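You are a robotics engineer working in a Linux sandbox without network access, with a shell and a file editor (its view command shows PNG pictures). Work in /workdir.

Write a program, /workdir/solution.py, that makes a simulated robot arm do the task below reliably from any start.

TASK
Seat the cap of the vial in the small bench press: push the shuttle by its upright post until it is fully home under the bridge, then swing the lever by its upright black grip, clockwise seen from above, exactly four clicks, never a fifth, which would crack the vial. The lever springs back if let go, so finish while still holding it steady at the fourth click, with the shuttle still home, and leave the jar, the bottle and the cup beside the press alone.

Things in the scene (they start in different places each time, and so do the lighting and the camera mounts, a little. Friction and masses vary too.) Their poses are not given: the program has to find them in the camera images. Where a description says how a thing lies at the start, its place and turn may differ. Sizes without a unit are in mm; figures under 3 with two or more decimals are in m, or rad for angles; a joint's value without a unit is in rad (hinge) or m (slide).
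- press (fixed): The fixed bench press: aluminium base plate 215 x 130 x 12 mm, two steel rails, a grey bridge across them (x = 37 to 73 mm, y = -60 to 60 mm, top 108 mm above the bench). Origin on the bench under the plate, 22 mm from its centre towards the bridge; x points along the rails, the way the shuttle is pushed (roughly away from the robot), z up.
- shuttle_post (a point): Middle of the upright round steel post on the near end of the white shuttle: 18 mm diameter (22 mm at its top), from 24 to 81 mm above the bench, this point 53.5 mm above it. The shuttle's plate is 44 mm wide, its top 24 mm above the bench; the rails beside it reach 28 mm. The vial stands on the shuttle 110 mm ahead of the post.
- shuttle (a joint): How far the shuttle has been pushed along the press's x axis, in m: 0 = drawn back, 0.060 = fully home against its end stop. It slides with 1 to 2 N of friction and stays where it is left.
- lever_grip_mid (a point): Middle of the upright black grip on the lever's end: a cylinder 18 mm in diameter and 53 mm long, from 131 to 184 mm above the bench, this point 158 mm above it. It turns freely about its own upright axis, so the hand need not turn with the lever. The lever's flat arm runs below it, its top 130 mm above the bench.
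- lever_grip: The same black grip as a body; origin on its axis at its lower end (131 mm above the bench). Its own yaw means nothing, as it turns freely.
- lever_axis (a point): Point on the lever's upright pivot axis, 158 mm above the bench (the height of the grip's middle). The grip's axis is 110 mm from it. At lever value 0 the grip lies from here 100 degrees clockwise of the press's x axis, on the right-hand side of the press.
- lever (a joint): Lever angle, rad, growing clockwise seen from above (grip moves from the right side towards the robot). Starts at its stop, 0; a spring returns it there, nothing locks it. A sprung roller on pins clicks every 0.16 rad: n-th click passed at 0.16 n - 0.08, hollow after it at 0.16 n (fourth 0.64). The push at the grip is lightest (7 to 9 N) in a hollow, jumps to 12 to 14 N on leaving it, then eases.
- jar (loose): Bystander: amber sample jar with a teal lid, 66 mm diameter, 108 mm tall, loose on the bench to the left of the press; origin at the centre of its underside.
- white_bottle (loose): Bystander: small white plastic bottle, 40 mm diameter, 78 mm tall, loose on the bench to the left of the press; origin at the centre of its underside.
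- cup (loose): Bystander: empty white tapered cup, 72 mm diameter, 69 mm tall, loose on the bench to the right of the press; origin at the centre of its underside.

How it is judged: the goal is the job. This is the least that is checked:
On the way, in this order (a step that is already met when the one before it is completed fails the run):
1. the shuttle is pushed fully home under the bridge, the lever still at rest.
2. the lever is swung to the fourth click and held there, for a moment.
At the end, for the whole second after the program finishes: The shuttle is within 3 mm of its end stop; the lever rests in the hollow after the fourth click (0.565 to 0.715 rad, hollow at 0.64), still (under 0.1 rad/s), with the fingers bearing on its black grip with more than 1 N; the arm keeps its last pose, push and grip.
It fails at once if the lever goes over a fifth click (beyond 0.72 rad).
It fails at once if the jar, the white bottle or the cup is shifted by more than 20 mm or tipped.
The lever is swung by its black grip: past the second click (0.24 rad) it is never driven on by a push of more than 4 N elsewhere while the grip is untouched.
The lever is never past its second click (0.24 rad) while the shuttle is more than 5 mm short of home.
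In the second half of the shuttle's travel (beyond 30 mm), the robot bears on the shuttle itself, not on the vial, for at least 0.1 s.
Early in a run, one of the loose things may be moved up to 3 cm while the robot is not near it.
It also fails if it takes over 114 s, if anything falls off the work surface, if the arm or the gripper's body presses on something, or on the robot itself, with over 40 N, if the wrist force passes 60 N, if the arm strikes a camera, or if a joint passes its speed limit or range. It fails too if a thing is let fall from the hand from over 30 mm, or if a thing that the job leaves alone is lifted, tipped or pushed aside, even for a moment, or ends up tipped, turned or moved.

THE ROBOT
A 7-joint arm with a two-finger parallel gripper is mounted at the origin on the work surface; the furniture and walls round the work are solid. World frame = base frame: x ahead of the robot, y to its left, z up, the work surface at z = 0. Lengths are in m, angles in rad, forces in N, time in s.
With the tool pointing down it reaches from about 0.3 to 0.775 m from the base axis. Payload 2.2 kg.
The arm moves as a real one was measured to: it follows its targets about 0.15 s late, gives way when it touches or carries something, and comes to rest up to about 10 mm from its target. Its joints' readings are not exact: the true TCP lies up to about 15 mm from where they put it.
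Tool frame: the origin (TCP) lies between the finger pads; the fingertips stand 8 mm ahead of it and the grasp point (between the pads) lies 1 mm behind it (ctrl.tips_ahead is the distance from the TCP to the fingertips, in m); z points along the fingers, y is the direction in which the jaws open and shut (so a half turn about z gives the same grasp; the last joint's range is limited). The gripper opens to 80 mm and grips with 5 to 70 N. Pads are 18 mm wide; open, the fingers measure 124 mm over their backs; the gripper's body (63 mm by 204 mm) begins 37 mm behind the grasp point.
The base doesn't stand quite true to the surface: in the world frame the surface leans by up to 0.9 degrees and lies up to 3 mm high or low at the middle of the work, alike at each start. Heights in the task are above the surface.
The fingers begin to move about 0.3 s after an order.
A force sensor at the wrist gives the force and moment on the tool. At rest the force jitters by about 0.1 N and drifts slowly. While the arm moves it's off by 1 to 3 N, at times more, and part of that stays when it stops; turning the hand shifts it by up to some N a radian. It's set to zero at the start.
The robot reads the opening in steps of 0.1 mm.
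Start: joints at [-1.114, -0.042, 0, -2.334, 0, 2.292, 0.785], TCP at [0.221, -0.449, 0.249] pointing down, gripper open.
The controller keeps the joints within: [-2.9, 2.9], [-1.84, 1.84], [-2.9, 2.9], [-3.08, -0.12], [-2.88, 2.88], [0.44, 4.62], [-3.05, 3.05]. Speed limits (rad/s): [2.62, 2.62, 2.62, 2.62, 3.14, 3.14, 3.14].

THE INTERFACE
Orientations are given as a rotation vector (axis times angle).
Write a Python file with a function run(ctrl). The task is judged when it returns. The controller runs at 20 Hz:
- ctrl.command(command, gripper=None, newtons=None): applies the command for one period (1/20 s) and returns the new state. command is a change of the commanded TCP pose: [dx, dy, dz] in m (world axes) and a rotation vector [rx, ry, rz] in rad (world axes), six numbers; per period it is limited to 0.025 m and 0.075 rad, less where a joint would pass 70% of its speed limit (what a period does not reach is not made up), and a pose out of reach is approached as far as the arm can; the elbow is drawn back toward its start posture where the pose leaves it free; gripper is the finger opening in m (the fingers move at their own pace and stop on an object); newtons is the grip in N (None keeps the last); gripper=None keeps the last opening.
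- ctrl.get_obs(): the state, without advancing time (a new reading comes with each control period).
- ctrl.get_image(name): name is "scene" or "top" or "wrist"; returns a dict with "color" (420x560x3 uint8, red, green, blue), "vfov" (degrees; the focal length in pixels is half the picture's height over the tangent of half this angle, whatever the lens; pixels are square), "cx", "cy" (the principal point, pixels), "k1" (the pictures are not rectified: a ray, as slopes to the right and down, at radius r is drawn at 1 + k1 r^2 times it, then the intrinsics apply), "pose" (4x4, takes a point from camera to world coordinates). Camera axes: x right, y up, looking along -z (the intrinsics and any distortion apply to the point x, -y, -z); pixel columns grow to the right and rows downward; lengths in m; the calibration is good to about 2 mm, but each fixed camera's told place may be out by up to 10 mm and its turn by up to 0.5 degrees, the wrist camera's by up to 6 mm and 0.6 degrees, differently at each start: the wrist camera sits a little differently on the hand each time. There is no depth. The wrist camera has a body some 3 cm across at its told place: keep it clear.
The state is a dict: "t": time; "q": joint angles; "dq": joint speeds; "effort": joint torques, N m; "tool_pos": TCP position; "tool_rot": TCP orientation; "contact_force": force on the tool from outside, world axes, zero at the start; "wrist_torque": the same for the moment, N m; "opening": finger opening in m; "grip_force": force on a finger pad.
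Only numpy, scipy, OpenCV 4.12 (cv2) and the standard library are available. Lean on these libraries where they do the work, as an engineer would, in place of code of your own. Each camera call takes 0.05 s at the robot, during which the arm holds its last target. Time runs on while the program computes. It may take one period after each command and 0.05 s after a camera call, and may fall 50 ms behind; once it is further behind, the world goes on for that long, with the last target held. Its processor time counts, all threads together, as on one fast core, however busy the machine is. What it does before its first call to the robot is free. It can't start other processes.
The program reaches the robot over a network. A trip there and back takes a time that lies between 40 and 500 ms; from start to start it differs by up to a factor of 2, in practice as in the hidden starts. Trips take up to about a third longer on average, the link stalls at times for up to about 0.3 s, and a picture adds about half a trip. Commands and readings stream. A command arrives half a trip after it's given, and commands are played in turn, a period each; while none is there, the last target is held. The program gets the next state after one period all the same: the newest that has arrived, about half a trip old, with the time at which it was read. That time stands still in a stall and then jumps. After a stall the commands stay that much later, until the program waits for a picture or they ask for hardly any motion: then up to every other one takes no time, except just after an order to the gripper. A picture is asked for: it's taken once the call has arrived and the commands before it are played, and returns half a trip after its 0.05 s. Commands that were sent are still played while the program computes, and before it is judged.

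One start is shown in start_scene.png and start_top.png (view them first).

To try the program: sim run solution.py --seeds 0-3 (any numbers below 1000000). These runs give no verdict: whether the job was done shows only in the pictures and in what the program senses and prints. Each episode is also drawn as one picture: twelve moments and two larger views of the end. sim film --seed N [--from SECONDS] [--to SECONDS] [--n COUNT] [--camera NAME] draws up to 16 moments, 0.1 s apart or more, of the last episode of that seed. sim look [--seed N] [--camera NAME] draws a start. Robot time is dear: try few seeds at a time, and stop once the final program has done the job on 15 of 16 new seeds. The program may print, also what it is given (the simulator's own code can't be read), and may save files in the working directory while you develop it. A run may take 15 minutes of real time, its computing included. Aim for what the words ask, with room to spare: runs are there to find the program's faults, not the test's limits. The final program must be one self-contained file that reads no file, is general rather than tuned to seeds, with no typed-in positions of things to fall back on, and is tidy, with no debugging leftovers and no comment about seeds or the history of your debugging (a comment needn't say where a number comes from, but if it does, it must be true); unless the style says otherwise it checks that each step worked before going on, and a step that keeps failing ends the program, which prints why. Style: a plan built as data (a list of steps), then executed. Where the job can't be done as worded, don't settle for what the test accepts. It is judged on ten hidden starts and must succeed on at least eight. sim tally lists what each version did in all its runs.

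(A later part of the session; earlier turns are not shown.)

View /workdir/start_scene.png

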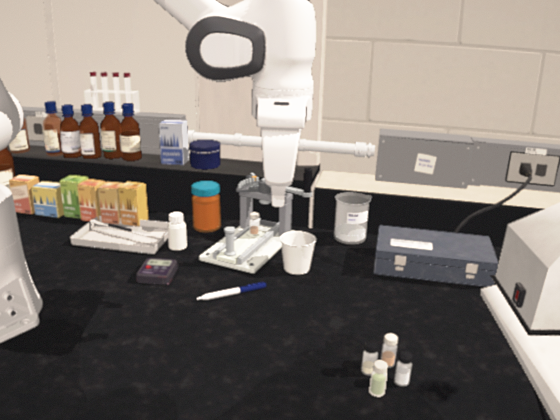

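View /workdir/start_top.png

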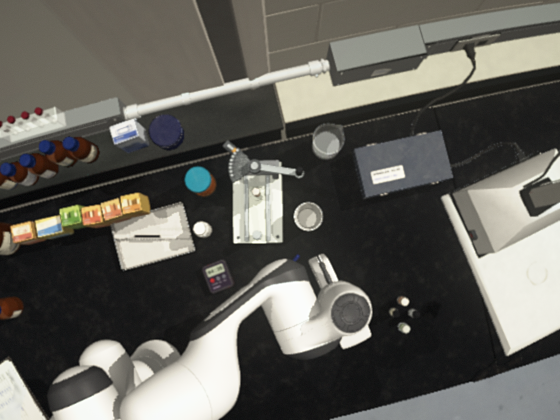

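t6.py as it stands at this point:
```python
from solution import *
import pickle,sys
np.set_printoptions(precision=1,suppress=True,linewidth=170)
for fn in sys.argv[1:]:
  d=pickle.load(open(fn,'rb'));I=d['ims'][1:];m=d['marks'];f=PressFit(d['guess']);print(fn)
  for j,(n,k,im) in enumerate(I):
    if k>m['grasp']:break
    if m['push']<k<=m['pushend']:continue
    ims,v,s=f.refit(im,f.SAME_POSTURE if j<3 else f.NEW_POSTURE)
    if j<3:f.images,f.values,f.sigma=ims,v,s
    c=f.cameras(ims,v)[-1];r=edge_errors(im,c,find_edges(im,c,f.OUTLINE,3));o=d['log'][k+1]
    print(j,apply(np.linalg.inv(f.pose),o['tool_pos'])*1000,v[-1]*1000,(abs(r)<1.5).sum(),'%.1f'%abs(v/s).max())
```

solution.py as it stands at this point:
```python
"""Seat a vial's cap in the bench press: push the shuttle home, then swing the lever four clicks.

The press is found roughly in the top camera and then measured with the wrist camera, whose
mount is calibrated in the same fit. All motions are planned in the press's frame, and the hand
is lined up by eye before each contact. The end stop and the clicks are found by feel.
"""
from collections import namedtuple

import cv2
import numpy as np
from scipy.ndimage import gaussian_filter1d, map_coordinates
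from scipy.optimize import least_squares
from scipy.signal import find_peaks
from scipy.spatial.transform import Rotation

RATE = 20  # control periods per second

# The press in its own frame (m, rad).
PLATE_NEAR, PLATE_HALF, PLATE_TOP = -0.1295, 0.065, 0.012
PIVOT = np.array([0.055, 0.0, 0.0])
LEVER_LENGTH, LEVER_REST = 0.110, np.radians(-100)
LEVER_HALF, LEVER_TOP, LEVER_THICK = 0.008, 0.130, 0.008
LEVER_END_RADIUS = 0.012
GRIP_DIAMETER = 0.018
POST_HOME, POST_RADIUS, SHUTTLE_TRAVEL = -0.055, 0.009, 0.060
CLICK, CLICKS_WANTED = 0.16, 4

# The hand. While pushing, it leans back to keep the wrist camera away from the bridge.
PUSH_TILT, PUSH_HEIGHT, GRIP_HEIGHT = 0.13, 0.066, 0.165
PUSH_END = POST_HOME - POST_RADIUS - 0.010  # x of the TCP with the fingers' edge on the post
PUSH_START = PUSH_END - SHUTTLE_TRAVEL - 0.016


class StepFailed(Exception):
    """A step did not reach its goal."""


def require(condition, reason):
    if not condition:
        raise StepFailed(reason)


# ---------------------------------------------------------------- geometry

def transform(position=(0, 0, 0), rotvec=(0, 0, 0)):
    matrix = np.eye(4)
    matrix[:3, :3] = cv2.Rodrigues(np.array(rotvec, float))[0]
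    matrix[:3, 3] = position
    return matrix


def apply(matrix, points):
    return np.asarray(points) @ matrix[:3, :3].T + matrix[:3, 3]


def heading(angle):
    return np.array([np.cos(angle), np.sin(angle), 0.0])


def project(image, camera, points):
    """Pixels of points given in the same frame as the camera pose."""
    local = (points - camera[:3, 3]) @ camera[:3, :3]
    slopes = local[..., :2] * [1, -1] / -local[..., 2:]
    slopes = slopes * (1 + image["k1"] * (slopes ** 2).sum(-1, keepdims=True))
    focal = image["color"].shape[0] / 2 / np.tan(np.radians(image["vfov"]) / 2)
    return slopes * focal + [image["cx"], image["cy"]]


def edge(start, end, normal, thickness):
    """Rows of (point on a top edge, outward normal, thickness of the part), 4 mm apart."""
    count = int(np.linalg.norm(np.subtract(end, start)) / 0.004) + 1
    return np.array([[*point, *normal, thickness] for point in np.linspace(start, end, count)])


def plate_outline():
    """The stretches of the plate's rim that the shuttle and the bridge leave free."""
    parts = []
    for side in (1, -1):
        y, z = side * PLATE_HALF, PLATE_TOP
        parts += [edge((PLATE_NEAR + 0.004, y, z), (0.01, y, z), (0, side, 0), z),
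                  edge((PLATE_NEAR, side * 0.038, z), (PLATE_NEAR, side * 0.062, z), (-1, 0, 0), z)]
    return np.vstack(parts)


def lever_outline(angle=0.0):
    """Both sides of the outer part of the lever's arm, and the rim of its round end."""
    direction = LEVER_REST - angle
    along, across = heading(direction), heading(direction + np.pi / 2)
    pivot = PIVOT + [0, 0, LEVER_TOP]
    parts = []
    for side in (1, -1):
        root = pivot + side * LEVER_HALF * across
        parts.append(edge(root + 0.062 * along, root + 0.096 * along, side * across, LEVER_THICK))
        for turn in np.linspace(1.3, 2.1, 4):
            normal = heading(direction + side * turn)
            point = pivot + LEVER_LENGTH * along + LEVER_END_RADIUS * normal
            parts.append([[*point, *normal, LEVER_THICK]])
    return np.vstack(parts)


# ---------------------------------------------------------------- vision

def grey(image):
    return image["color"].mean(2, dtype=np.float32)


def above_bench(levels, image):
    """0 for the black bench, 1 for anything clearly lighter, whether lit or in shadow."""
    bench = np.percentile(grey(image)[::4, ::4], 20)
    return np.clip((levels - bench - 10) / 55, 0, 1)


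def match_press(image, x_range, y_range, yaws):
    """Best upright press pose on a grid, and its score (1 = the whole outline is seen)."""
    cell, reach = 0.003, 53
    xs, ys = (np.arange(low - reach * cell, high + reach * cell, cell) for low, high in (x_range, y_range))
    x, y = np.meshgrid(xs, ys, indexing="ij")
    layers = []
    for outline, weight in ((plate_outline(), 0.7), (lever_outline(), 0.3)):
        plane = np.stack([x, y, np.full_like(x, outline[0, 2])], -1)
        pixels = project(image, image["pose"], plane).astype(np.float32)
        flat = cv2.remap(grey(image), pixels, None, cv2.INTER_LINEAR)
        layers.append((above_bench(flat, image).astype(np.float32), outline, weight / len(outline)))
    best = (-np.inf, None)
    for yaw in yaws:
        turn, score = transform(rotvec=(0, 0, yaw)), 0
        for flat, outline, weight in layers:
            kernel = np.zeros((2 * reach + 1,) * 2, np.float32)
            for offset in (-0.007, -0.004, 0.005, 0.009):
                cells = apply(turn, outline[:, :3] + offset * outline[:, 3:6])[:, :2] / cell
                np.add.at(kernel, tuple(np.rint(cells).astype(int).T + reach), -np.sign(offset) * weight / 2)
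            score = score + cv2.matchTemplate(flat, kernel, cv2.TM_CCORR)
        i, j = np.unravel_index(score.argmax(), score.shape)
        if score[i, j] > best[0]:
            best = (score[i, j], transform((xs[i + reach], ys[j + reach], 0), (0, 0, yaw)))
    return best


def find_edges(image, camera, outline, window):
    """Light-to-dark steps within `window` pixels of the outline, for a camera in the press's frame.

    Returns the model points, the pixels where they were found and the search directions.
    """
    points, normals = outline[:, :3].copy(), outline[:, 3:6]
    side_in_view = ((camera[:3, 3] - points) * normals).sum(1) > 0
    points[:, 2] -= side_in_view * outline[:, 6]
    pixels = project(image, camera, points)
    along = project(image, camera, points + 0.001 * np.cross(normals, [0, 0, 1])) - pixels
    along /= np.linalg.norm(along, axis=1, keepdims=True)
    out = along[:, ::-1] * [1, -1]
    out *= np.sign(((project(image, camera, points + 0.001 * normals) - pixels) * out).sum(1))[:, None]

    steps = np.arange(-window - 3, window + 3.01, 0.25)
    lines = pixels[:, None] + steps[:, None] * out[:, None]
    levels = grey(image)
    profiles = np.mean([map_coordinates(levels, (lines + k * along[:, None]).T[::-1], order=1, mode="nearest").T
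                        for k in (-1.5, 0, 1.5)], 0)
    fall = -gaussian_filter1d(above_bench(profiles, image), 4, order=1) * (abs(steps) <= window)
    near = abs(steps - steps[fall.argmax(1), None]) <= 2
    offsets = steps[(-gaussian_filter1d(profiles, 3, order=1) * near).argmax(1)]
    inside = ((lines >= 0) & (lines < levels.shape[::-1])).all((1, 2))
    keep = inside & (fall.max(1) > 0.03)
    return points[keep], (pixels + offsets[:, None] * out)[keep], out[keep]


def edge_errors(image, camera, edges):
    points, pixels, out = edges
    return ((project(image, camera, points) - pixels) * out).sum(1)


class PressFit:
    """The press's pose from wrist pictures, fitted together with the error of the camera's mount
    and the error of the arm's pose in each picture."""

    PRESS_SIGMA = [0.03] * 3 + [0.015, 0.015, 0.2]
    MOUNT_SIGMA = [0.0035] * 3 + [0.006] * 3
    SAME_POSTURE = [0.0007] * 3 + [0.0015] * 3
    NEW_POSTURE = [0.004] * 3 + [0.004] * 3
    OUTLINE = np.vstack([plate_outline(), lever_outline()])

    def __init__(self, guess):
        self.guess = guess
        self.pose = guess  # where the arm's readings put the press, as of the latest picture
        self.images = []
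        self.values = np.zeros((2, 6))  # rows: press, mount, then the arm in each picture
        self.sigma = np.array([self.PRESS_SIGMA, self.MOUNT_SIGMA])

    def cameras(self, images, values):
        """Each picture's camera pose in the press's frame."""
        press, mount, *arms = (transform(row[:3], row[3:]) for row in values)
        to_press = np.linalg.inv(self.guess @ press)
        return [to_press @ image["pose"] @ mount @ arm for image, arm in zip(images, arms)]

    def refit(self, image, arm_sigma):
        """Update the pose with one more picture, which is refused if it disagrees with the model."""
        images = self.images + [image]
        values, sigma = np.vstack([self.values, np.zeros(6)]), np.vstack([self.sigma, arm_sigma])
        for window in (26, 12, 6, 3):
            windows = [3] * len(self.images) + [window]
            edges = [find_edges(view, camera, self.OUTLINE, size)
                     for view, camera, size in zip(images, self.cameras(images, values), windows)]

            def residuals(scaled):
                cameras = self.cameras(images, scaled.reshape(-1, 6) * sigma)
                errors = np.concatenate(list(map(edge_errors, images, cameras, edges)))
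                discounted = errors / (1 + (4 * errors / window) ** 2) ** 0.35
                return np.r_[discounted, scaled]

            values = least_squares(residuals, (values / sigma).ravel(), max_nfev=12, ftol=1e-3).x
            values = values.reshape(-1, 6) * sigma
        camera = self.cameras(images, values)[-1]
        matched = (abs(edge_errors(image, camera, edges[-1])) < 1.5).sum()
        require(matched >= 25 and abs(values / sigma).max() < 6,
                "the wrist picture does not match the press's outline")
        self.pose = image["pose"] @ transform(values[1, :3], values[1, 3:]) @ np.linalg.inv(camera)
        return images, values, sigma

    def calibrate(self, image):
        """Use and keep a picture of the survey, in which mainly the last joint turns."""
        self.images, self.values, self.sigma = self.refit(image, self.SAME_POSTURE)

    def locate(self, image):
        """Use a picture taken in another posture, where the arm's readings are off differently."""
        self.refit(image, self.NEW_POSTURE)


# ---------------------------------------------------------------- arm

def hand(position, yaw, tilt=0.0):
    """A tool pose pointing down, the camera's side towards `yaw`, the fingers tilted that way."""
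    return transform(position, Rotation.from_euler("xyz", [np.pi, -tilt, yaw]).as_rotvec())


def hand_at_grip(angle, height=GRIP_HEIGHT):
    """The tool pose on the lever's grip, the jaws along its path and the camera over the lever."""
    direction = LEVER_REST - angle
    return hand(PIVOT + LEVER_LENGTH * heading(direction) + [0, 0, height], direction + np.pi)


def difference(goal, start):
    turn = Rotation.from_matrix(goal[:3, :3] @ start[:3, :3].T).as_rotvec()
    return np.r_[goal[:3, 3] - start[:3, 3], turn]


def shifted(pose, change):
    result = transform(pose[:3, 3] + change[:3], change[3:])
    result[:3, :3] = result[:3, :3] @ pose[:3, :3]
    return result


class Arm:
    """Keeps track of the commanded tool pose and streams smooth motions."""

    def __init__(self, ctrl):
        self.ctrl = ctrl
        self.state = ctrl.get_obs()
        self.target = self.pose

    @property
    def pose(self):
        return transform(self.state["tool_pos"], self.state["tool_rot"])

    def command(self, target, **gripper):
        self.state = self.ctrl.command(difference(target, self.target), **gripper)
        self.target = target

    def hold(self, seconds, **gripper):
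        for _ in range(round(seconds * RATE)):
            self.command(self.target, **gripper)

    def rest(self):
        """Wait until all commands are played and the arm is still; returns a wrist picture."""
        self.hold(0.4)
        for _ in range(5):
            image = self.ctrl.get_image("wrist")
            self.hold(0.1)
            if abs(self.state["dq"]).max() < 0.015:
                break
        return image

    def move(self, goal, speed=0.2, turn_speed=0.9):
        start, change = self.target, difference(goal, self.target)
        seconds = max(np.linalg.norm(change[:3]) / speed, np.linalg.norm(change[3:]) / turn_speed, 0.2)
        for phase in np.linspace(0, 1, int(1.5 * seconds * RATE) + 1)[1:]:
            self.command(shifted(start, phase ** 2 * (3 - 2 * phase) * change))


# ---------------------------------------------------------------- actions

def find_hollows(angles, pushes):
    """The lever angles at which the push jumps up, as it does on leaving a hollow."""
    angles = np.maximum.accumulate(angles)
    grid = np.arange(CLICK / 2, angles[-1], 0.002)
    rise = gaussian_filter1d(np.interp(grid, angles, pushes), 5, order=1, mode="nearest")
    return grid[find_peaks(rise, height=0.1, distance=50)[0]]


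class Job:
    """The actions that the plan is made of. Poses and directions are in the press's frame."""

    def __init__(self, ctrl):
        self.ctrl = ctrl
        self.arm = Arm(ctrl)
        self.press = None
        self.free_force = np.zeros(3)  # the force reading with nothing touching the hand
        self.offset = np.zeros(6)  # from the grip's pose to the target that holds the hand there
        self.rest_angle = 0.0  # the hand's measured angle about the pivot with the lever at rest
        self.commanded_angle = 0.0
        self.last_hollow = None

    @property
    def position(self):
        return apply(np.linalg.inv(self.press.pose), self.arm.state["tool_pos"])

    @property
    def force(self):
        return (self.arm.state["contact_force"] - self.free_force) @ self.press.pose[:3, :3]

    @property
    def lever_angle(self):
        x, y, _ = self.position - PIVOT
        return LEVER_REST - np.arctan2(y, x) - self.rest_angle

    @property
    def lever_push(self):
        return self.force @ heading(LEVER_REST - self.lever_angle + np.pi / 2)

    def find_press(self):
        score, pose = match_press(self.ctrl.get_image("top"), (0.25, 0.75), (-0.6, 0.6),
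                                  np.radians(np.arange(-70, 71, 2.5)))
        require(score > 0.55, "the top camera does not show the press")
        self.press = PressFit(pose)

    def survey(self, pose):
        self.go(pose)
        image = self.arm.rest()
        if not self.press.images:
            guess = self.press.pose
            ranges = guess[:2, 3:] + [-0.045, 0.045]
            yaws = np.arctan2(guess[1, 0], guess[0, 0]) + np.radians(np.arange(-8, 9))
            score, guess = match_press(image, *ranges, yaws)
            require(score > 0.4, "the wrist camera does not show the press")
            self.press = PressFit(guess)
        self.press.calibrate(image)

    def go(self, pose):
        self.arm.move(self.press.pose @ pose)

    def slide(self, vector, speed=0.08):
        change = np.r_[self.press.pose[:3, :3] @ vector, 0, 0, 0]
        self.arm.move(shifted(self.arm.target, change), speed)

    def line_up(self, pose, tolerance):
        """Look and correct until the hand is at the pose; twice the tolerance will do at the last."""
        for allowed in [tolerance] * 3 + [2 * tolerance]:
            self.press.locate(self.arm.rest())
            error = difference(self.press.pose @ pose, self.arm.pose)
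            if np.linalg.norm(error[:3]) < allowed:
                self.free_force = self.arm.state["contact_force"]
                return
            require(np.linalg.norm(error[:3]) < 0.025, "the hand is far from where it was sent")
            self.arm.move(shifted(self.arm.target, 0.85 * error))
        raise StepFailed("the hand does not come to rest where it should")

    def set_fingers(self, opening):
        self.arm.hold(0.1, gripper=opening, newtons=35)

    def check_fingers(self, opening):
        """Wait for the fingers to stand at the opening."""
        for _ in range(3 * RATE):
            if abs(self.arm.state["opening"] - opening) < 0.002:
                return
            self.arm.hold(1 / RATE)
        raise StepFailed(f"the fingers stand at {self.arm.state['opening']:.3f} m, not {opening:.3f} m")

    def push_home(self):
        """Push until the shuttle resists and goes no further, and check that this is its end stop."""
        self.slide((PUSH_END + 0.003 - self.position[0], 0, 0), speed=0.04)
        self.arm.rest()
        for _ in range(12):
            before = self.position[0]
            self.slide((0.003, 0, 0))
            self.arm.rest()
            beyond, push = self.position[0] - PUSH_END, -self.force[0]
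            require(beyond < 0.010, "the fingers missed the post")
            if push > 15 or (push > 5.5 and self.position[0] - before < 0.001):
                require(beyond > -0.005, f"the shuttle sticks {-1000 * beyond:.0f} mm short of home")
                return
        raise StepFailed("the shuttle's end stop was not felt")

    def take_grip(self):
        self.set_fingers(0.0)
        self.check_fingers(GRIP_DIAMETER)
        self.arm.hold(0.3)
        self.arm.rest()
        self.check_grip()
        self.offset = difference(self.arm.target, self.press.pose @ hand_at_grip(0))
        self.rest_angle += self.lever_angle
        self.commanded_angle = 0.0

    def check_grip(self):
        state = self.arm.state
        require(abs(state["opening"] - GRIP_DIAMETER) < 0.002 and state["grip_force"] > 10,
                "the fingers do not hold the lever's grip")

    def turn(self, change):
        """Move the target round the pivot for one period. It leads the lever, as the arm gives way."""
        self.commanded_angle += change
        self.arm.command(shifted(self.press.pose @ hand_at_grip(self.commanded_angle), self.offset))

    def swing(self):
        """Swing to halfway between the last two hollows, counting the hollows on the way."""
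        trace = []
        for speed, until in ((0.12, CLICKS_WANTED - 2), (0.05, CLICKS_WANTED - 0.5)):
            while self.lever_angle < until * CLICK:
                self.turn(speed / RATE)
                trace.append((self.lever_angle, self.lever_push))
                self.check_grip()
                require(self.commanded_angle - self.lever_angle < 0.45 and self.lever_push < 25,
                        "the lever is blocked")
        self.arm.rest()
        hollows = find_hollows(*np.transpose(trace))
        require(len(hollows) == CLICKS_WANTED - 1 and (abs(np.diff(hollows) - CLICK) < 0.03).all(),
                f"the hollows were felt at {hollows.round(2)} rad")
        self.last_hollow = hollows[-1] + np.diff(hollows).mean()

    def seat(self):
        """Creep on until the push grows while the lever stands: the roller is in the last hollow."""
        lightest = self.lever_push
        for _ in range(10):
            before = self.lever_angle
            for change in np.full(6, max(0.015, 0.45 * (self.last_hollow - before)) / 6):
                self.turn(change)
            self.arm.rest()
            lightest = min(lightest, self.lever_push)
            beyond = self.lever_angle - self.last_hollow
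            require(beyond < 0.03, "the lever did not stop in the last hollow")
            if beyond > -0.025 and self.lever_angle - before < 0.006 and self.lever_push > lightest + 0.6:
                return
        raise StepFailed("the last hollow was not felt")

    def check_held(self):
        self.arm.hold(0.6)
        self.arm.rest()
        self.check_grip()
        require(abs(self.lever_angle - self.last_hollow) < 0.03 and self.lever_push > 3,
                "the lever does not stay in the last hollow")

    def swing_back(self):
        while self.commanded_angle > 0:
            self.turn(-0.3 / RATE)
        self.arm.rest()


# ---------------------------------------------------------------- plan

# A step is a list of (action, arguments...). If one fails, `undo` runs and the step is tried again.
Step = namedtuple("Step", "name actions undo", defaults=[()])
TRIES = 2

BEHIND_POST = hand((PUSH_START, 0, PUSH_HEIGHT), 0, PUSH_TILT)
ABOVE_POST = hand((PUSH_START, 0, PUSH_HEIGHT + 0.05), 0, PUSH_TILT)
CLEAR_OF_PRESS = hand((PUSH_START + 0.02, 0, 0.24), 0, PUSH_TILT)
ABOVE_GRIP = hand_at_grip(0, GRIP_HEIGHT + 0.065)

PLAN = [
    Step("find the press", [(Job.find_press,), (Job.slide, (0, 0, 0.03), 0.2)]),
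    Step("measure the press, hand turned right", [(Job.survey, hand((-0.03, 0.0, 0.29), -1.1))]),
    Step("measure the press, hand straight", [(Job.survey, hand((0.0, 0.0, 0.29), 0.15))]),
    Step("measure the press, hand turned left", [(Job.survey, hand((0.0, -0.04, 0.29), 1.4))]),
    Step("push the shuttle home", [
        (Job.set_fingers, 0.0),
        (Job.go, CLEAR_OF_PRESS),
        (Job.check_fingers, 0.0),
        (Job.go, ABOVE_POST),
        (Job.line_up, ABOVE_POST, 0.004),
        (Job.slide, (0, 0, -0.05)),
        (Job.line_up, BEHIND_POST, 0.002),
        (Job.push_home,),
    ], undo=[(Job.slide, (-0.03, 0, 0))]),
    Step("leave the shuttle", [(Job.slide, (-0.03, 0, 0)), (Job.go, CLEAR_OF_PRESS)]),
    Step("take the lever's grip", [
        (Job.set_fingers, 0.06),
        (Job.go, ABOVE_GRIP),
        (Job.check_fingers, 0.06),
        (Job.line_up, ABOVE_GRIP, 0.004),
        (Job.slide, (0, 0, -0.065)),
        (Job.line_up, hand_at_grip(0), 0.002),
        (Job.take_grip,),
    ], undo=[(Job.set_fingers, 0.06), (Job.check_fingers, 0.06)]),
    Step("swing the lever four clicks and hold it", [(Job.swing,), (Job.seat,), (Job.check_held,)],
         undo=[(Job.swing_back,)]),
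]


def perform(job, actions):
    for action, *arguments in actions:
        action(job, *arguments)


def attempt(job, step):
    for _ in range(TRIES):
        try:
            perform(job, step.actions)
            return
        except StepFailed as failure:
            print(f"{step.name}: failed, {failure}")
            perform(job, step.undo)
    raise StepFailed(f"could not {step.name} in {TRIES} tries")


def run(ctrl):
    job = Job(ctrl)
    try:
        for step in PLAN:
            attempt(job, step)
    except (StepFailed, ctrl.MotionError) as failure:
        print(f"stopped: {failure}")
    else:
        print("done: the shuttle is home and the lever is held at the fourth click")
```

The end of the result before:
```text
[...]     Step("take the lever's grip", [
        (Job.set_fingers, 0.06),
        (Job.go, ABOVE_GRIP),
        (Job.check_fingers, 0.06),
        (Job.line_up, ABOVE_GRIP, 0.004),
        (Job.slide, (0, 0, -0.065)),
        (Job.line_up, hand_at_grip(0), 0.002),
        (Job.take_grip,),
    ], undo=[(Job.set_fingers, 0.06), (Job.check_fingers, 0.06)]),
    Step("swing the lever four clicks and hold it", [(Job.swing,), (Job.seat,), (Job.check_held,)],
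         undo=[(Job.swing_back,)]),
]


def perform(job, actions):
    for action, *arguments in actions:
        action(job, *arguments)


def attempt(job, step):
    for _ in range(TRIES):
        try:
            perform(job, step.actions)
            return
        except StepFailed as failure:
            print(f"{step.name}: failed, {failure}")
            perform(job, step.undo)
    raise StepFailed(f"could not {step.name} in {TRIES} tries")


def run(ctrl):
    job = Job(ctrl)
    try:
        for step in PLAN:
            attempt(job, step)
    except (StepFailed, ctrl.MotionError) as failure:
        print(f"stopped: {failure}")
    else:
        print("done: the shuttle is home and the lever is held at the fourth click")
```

```bash
cd /workdir; python3 t6.py d/r_339917.pk; python3 -c "
import pickle,cv2,numpy as np
d=pickle.load(open('d/r_339917.pk','rb'));I=[i[2]['color'][...,::-1] for i in d['ims']];print(len(I))
a=[I[k] for k in (1,3,5,8,-7,-1)]
cv2.imwrite('m2.png',np.vstack([np.hstack(a[:3]),np.hstack(a[3:])]))"
```

View /workdir/m2.png

```text
d/r_339917.pk
0 [-29.9  15.9 282.8] [ 0.   0.  -0.  -0.1  0.   0. ] 82 0.8
1 [  1.2   3.2 288.7] [ 0.   0.1 -0.1  0.2 -0.   0.1] 104 1.0
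2 [  0.  -35.3 289.3] [ 0.   0.1 -0.   0.1 -0.2 -0.3] 89 1.0
3 [-153.3   -4.8  114.8] [ 6.2 -0.7  0.2 -0.6 -0.4 -5.2] 52 1.5
4 [-148.9   -1.5  116. ] [ 6.3 -0.6  0.1 -1.1 -0.4 -5.2] 55 1.6
5 [-150.9    0.3   68.5] [ 7.2 -1.   0.  -0.8 -0.3 -6.2] 50 1.8
6 [-150.7   -0.3   67.9] [ 7.2 -0.9  0.1 -1.4 -0.5 -6. ] 50 1.8
7 [-150.4   -0.3   66.2] [ 7.2 -1.   0.  -1.  -0.3 -6.2] 50 1.8
10 [ 38.2 -97.6 230.7] [ 0.7 -0.6  0.7 -1.  -0.8 -1.2] 61 0.9
11 [  36.1 -106.9  230. ] [ 0.7 -0.4  0.7 -0.8 -0.8 -0.9] 63 0.9
12 [  35.2 -106.6  167.2] [ 1.  -1.5  0.9 -1.6  0.  -2.1] 56 0.8
13 [  36.7 -109.3  164.1] [ 1.1 -1.7  0.6 -1.8  0.3 -2.4] 53 0.8
21
```

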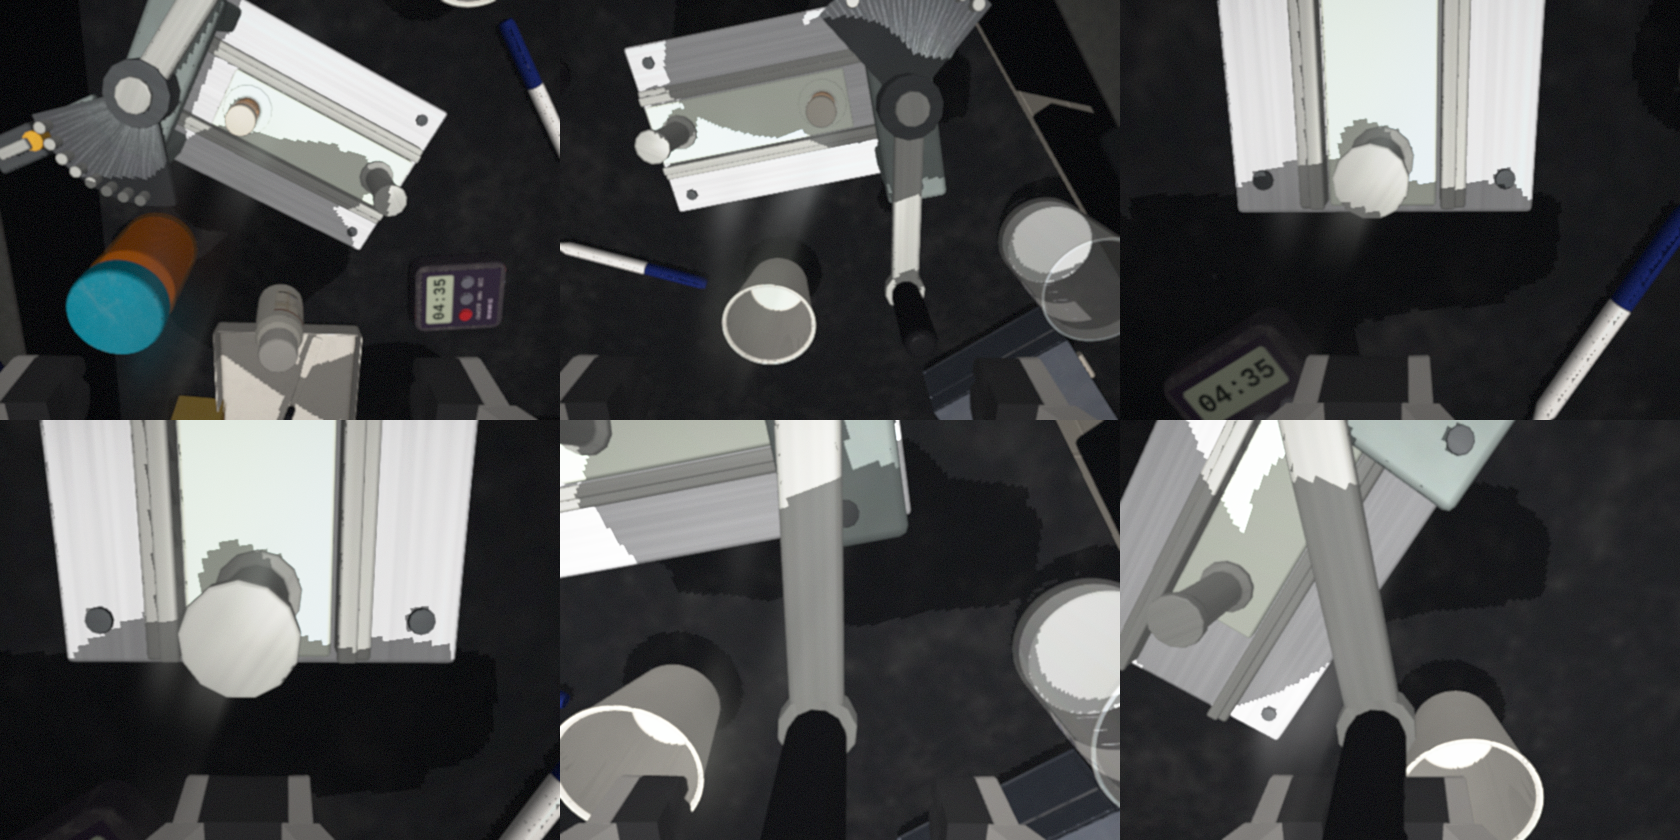

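```bash
cd /workdir; cp solution.py ref.py; python3 - <<'E'
s=open('solution.py').read()
s=s.replace('''def lever_outline(angle=0.0):
    """Both sides of the outer part of the lever's arm, and the rim of its round end."""
    direction = LEVER_REST - angle
    along, across = heading(direction), heading(direction + np.pi / 2)''','''def lever_outline():
    """Both sides of the outer part of the resting lever's arm, and the rim of its round end."""
    along, across = heading(LEVER_REST), heading(LEVER_REST + np.pi / 2)''').replace("heading(direction + side * turn)","heading(LEVER_REST + side * turn)")
s=s.replace('''    profiles = np.mean([map_coordinates(levels, (lines + k * along[:, None]).T[::-1], order=1, mode="nearest").T
                        for k in (-1.5, 0, 1.5)], 0)
''','''    bands = lines + np.multiply.outer([-1.5, 0, 1.5], along[:, None])
    profiles = map_coordinates(levels, [bands[..., 1], bands[..., 0]], order=1, mode="nearest").mean(0)
''')
s=s.replace('''        print("done: the shuttle is home and the lever is held at the fourth click")''','''        print(f"done: the shuttle is home and the lever is held at the fourth click with {job.lever_push:.1f} N")''')
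open('solution.py','w').write(s)
E
python3 t6.py d/r_339917.pk | tail -3; sed -i 's/from solution/from ref/' verify.py; sim run solution.py --seeds 1000-1003
```

```text
11 [  36.1 -106.9  230. ] [ 0.7 -0.4  0.7 -0.8 -0.8 -0.9] 63 0.9
12 [  35.2 -106.6  167.2] [ 1.  -1.5  0.9 -1.6  0.  -2.1] 56 0.8
13 [  36.7 -109.3  164.1] [ 1.1 -1.7  0.6 -1.8  0.3 -2.4] 53 0.8
seed 1000: ran (59.77 s, 2.11 s of it while the program computed)
  peaks (forces smoothed over 0.04 s; joint_speed as a share of its limit): {'wrist_N': 11.81, 'joint_speed': 0.3}
  printed:
    done: the shuttle is home and the lever is held at the fourth click with 8.9 N
seed 1001: ran (56.68 s, 2.76 s of it while the program computed)
  peaks (forces smoothed over 0.04 s; joint_speed as a share of its limit): {'wrist_N': 12.44, 'joint_speed': 0.29}
  printed:
    done: the shuttle is home and the lever is held at the fourth click with 9.0 N
seed 1002: ran (54.59 s, 2.18 s of it while the program computed)
  peaks (forces smoothed over 0.04 s; joint_speed as a share of its limit): {'wrist_N': 12.37, 'joint_speed': 0.3}
  printed:
    done: the shuttle is home and the lever is held at the fourth click with 9.3 N
seed 1003: ran (56.63 s, 1.99 s of it while the program computed)
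  peaks (forces smoothed over 0.04 s; joint_speed as a share of its limit): {'wrist_N': 11.82, 'joint_speed': 0.29}
  printed:
    done: the shuttle is home and the lever is held at the fourth click with 8.9 N
seed 1000 drawn, picture: /workdir/pics/film_16_1000.png
seed 1001 drawn, picture: /workdir/pics/film_16_1001.png
seed 1002 drawn, picture: /workdir/pics/film_16_1002.png
seed 1003 drawn, picture: /workdir/pics/film_16_1003.png
4 run
```

```bash
cd /workdir; sim run solution.py --seeds 1004-1009 | grep -v -e drawn -e printed; sim run solution.py --seeds 1010-1015 | grep -v -e drawn -e printed; sim tally
cat > verify2.py <<'E'
from ref import *
import pickle,glob
d=pickle.load(open('d/r_339917.pk','rb'));r=d['ims'][-1][2];v=d['values']
c0=np.linalg.inv(d['P'])@r['pose']@transform(v[1,:3],v[1,3:]);out=[]
for s in range(1000,1016):
    a=cv2.imread(glob.glob('pics/film_*_%d.png'%s)[0])[675:1125,:600]
    a=np.clip((a/255.)**.75*330,0,255).astype(np.uint8)
    im=dict(color=a[...,::-1],vfov=r['vfov'],k1=0,cx=299.5,cy=224.5)
    cam=lambda x:c0@transform(x[:3]*.008,x[3:6]*.03); PL=plate_outline(); best=None
    for a_init in (0.48,0.56,0.64,0.72,0.80):
      for dx,dy in ((0,0),(.6,0),(-.6,0),(0,.6),(0,-.6)):
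        x=np.r_[dx,dy,np.zeros(4),a_init]
        for w in (30,15,6,3):
            e1=find_edges(im,cam(x),PL,w);e2=find_edges(im,cam(x),lever_outline(x[6]),w);a0=x[6]
            def res(x):
                p=apply(transform(rotvec=(0,0,a0-x[6])),e2[0]-PIVOT)+PIVOT
                q=np.r_[edge_errors(im,cam(x),e1),edge_errors(im,cam(x),(p,)+e2[1:])]
                return np.r_[q/(1+(4*q/w)**2)**.35,x[:6]]
            x=least_squares(res,x,max_nfev=20).x
        n=(abs(res(x)[:-6])<.5).sum()
        if best is None or n>best[0]:best=(n,x)
    n,x=best;print(s,'%.3f'%x[6],n);t=np.linspace(0,6.28,24)
    for p in project(im,cam(x),np.vstack([PL[:,:3],lever_outline(x[6])[:,:3],np.c_[-.055+.011*np.cos(t),.011*np.sin(t),t*0+.081]])): cv2.circle(a,tuple(np.rint(p).astype(int)),1,(0,255,0),-1)
    cv2.putText(a,'%d %.3f'%(s,x[6]),(260,25),0,.7,(0,255,255),2);out.append(a[:,:440])
cv2.imwrite('m.png',np.vstack([np.hstack(out[i:i+4]) for i in range(0,16,4)]))
E
python3 verify2.py
```

View /workdir/m.png

```text
seed 1004: ran (58.71 s, 2.77 s of it while the program computed)
  peaks (forces smoothed over 0.04 s; joint_speed as a share of its limit): {'wrist_N': 12.14, 'joint_speed': 0.3}
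    done: the shuttle is home and the lever is held at the fourth click with 9.5 N
seed 1005: ran (55.04 s, 1.96 s of it while the program computed)
  peaks (forces smoothed over 0.04 s; joint_speed as a share of its limit): {'wrist_N': 11.72, 'joint_speed': 0.29}
    done: the shuttle is home and the lever is held at the fourth click with 8.4 N
seed 1006: ran (56.29 s, 1.98 s of it while the program computed)
  peaks (forces smoothed over 0.04 s; joint_speed as a share of its limit): {'wrist_N': 11.96, 'joint_speed': 0.3}
    done: the shuttle is home and the lever is held at the fourth click with 9.1 N
seed 1007: ran (59.34 s, 2.85 s of it while the program computed)
  peaks (forces smoothed over 0.04 s; joint_speed as a share of its limit): {'wrist_N': 11.91, 'joint_speed': 0.3}
    done: the shuttle is home and the lever is held at the fourth click with 8.8 N
seed 1008: ran (64.19 s, 2.42 s of it while the program computed)
  peaks (forces smoothed over 0.04 s; joint_speed as a share of its limit): {'wrist_N': 11.88, 'joint_speed': 0.3}
    done: the shuttle is home and the lever is held at the fourth click with 8.5 N
seed 1009: ran (61.69 s, 2.69 s of it while the program computed)
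  peaks (forces smoothed over 0.04 s; joint_speed as a share of its limit): {'wrist_N': 12.05, 'joint_speed': 0.31}
    done: the shuttle is home and the lever is held at the fourth click with 9.2 N
6 run
seed 1010: ran (55.27 s, 2.08 s of it while the program computed)
  peaks (forces smoothed over 0.04 s; joint_speed as a share of its limit): {'wrist_N': 11.59, 'joint_speed': 0.29}
    done: the shuttle is home and the lever is held at the fourth click with 8.9 N
seed 1011: ran (56.14 s, 2.13 s of it while the program computed)
  peaks (forces smoothed over 0.04 s; joint_speed as a share of its limit): {'wrist_N': 11.62, 'joint_speed': 0.3}
    done: the shuttle is home and the lever is held at the fourth click with 8.5 N
seed 1012: ran (60.43 s, 2.01 s of it while the program computed)
  peaks (forces smoothed over 0.04 s; joint_speed as a share of its limit): {'wrist_N': 11.67, 'joint_speed': 0.3}
    done: the shuttle is home and the lever is held at the fourth click with 8.9 N
seed 1013: ran (57.43 s, 2.34 s of it while the program computed)
  peaks (forces smoothed over 0.04 s; joint_speed as a share of its limit): {'wrist_N': 12.21, 'joint_speed': 0.3}
    done: the shuttle is home and the lever is held at the fourth click with 8.8 N
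seed 1014: ran (59.43 s, 2.33 s of it while the program computed)
  peaks (forces smoothed over 0.04 s; joint_speed as a share of its limit): {'wrist_N': 12.59, 'joint_speed': 0.29}
    done: the shuttle is home and the lever is held at the fourth click with 9.3 N
seed 1015: ran (58.03 s, 2.45 s of it while the program computed)
  peaks (forces smoothed over 0.04 s; joint_speed as a share of its limit): {'wrist_N': 11.92, 'joint_speed': 0.3}
    done: the shuttle is home and the lever is held at the fourth click with 9.4 N
6 run
version 1, p0.py: 2 runs, on seeds 0-1; peak wrist force 0 N, highest fall 0 mm, largest shift of a thing to be left alone 0 mm
version 2, p1.py: 1 runs, on seeds 0; peak wrist force 1 N, highest fall 0 mm, largest shift of a thing to be left alone 0 mm
version 3, p2.py: 1 runs, on seeds 0; peak wrist force 0 N, highest fall 0 mm, largest shift of a thing to be left alone 0 mm
version 4, p2.py: 1 runs, on seeds 0; peak wrist force 13 N, highest fall 0 mm, largest shift of a thing to be left alone 0 mm
version 5, p3.py: 3 runs, on seeds 1-2,12; peak wrist force 20 N, highest fall 0 mm, largest shift of a thing to be left alone 0 mm
version 6, p3.py: 3 runs, on seeds 9,13-14; peak wrist force 12 N, highest fall 0 mm, largest shift of a thing to be left alone 0 mm
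version 7, p3.py: 1 runs, on seeds 19; peak wrist force 12 N, highest fall 0 mm, largest shift of a thing to be left alone 0 mm
version 8, solution.py as it stands: 16 runs, on seeds 1000-1015; peak wrist force 13 N, highest fall 0 mm, largest shift of a thing to be left alone 0 mm
1000 0.643 54
1001 0.641 58
1002 0.638 54
1003 0.643 60
1004 0.639 56
1005 0.637 53
1006 0.647 53
1007 0.642 50
1008 0.641 52
1009 0.645 54
1010 0.641 55
1011 0.645 58
1012 0.644 50
1013 0.645 50
1014 0.637 54
1015 0.638 57
```

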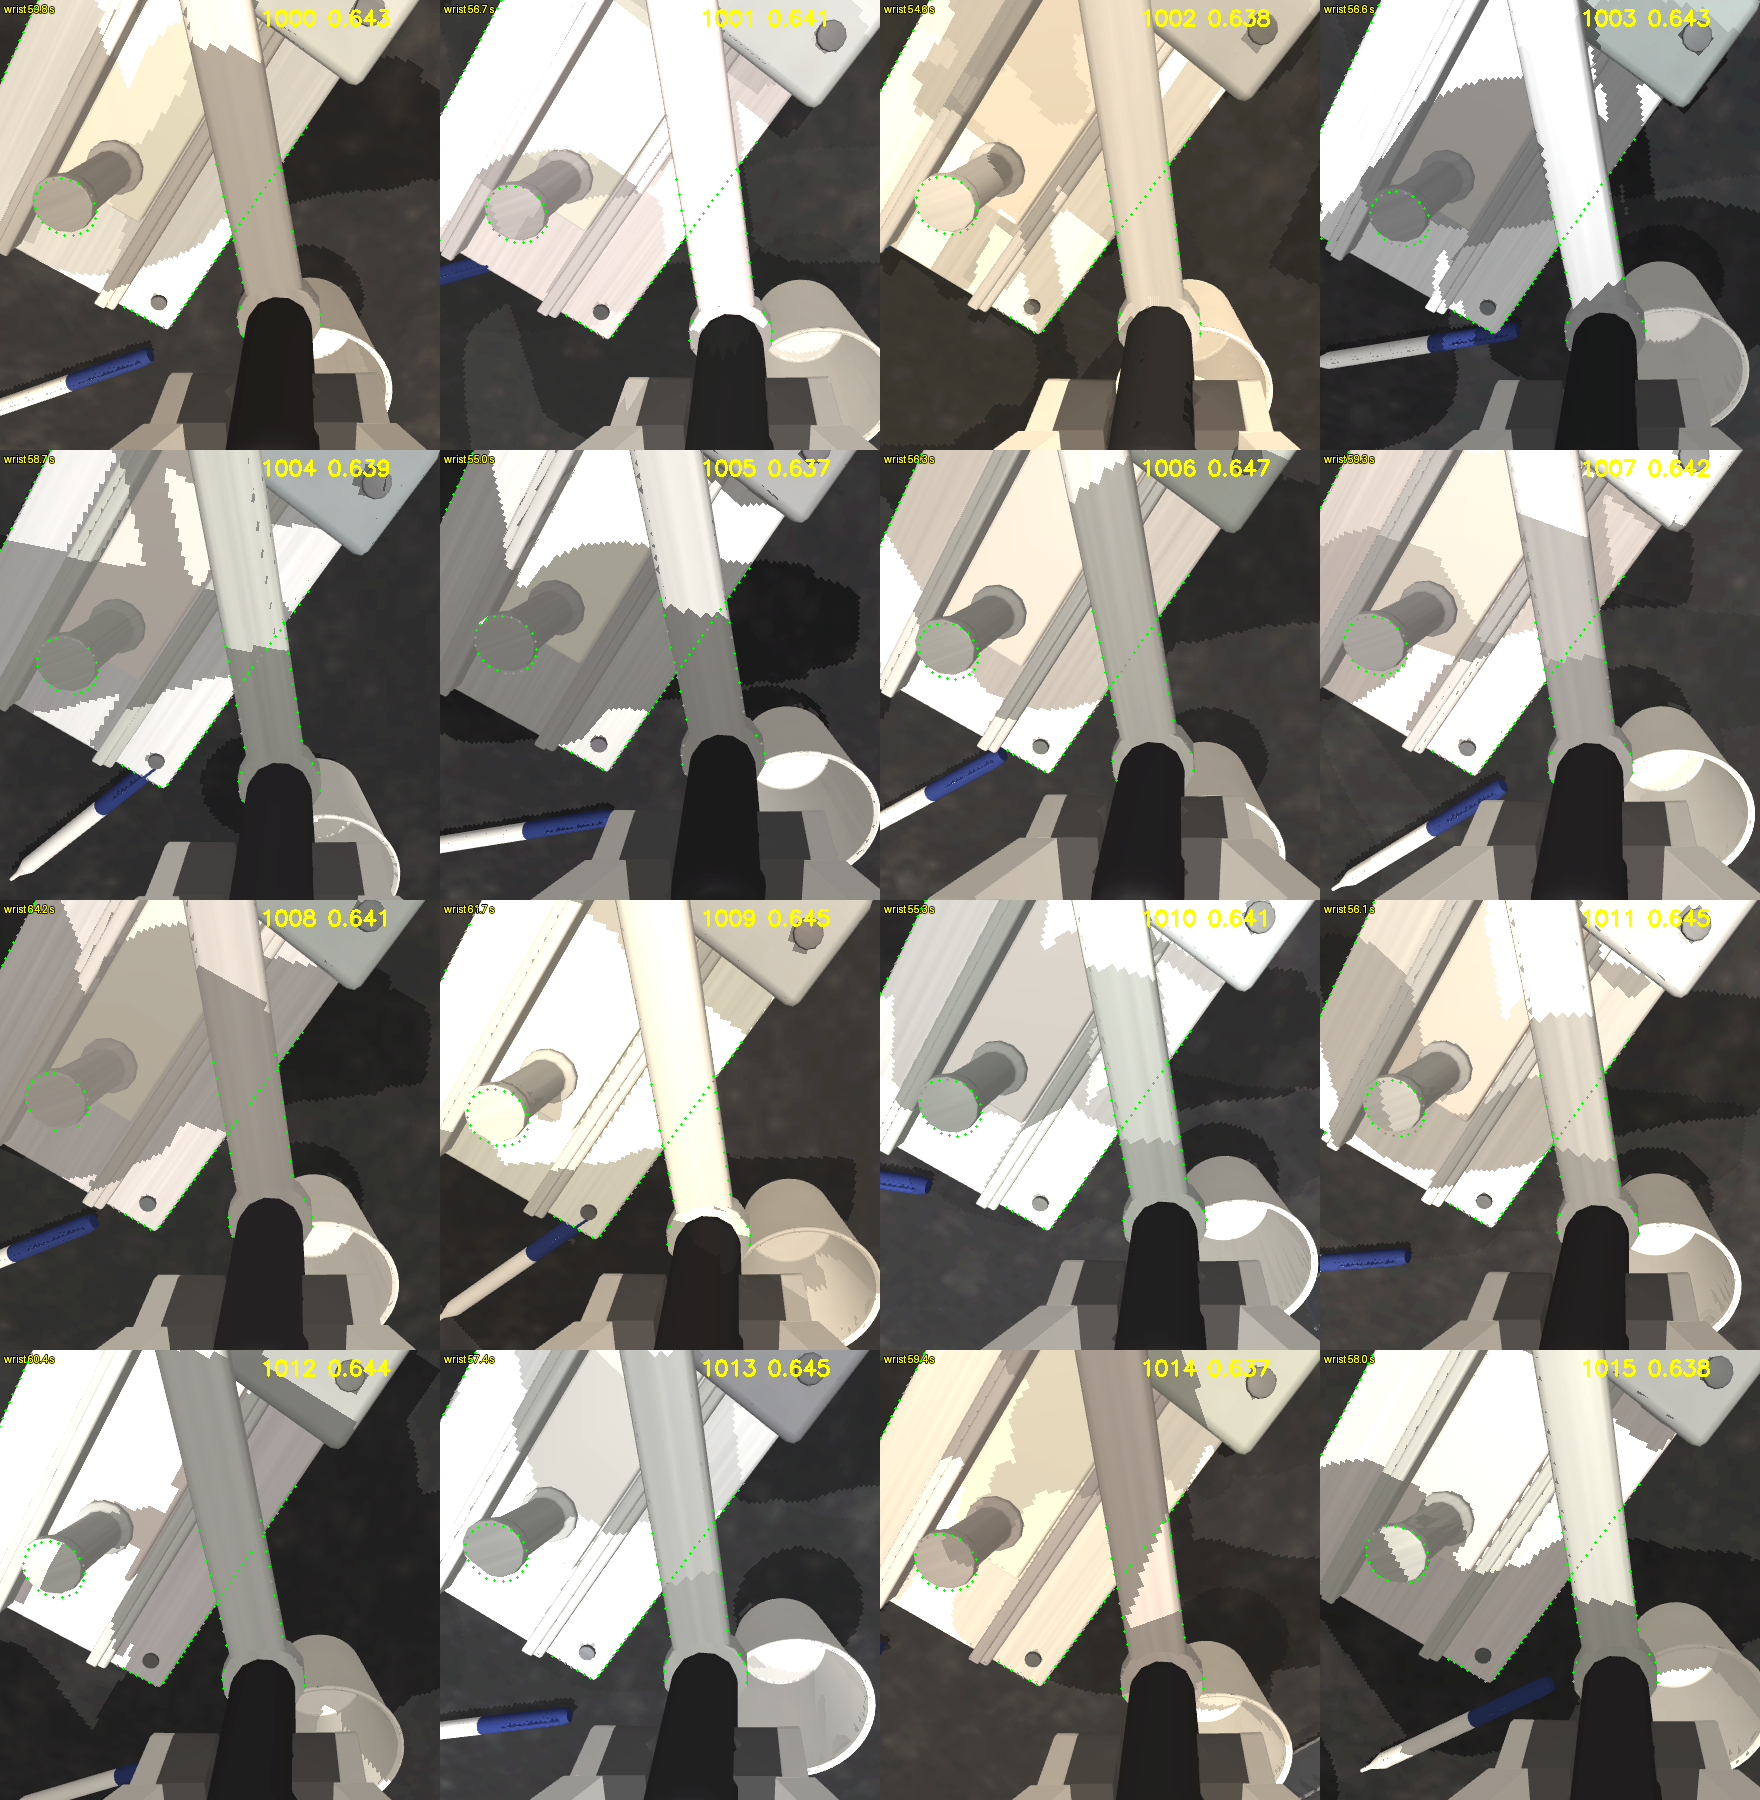

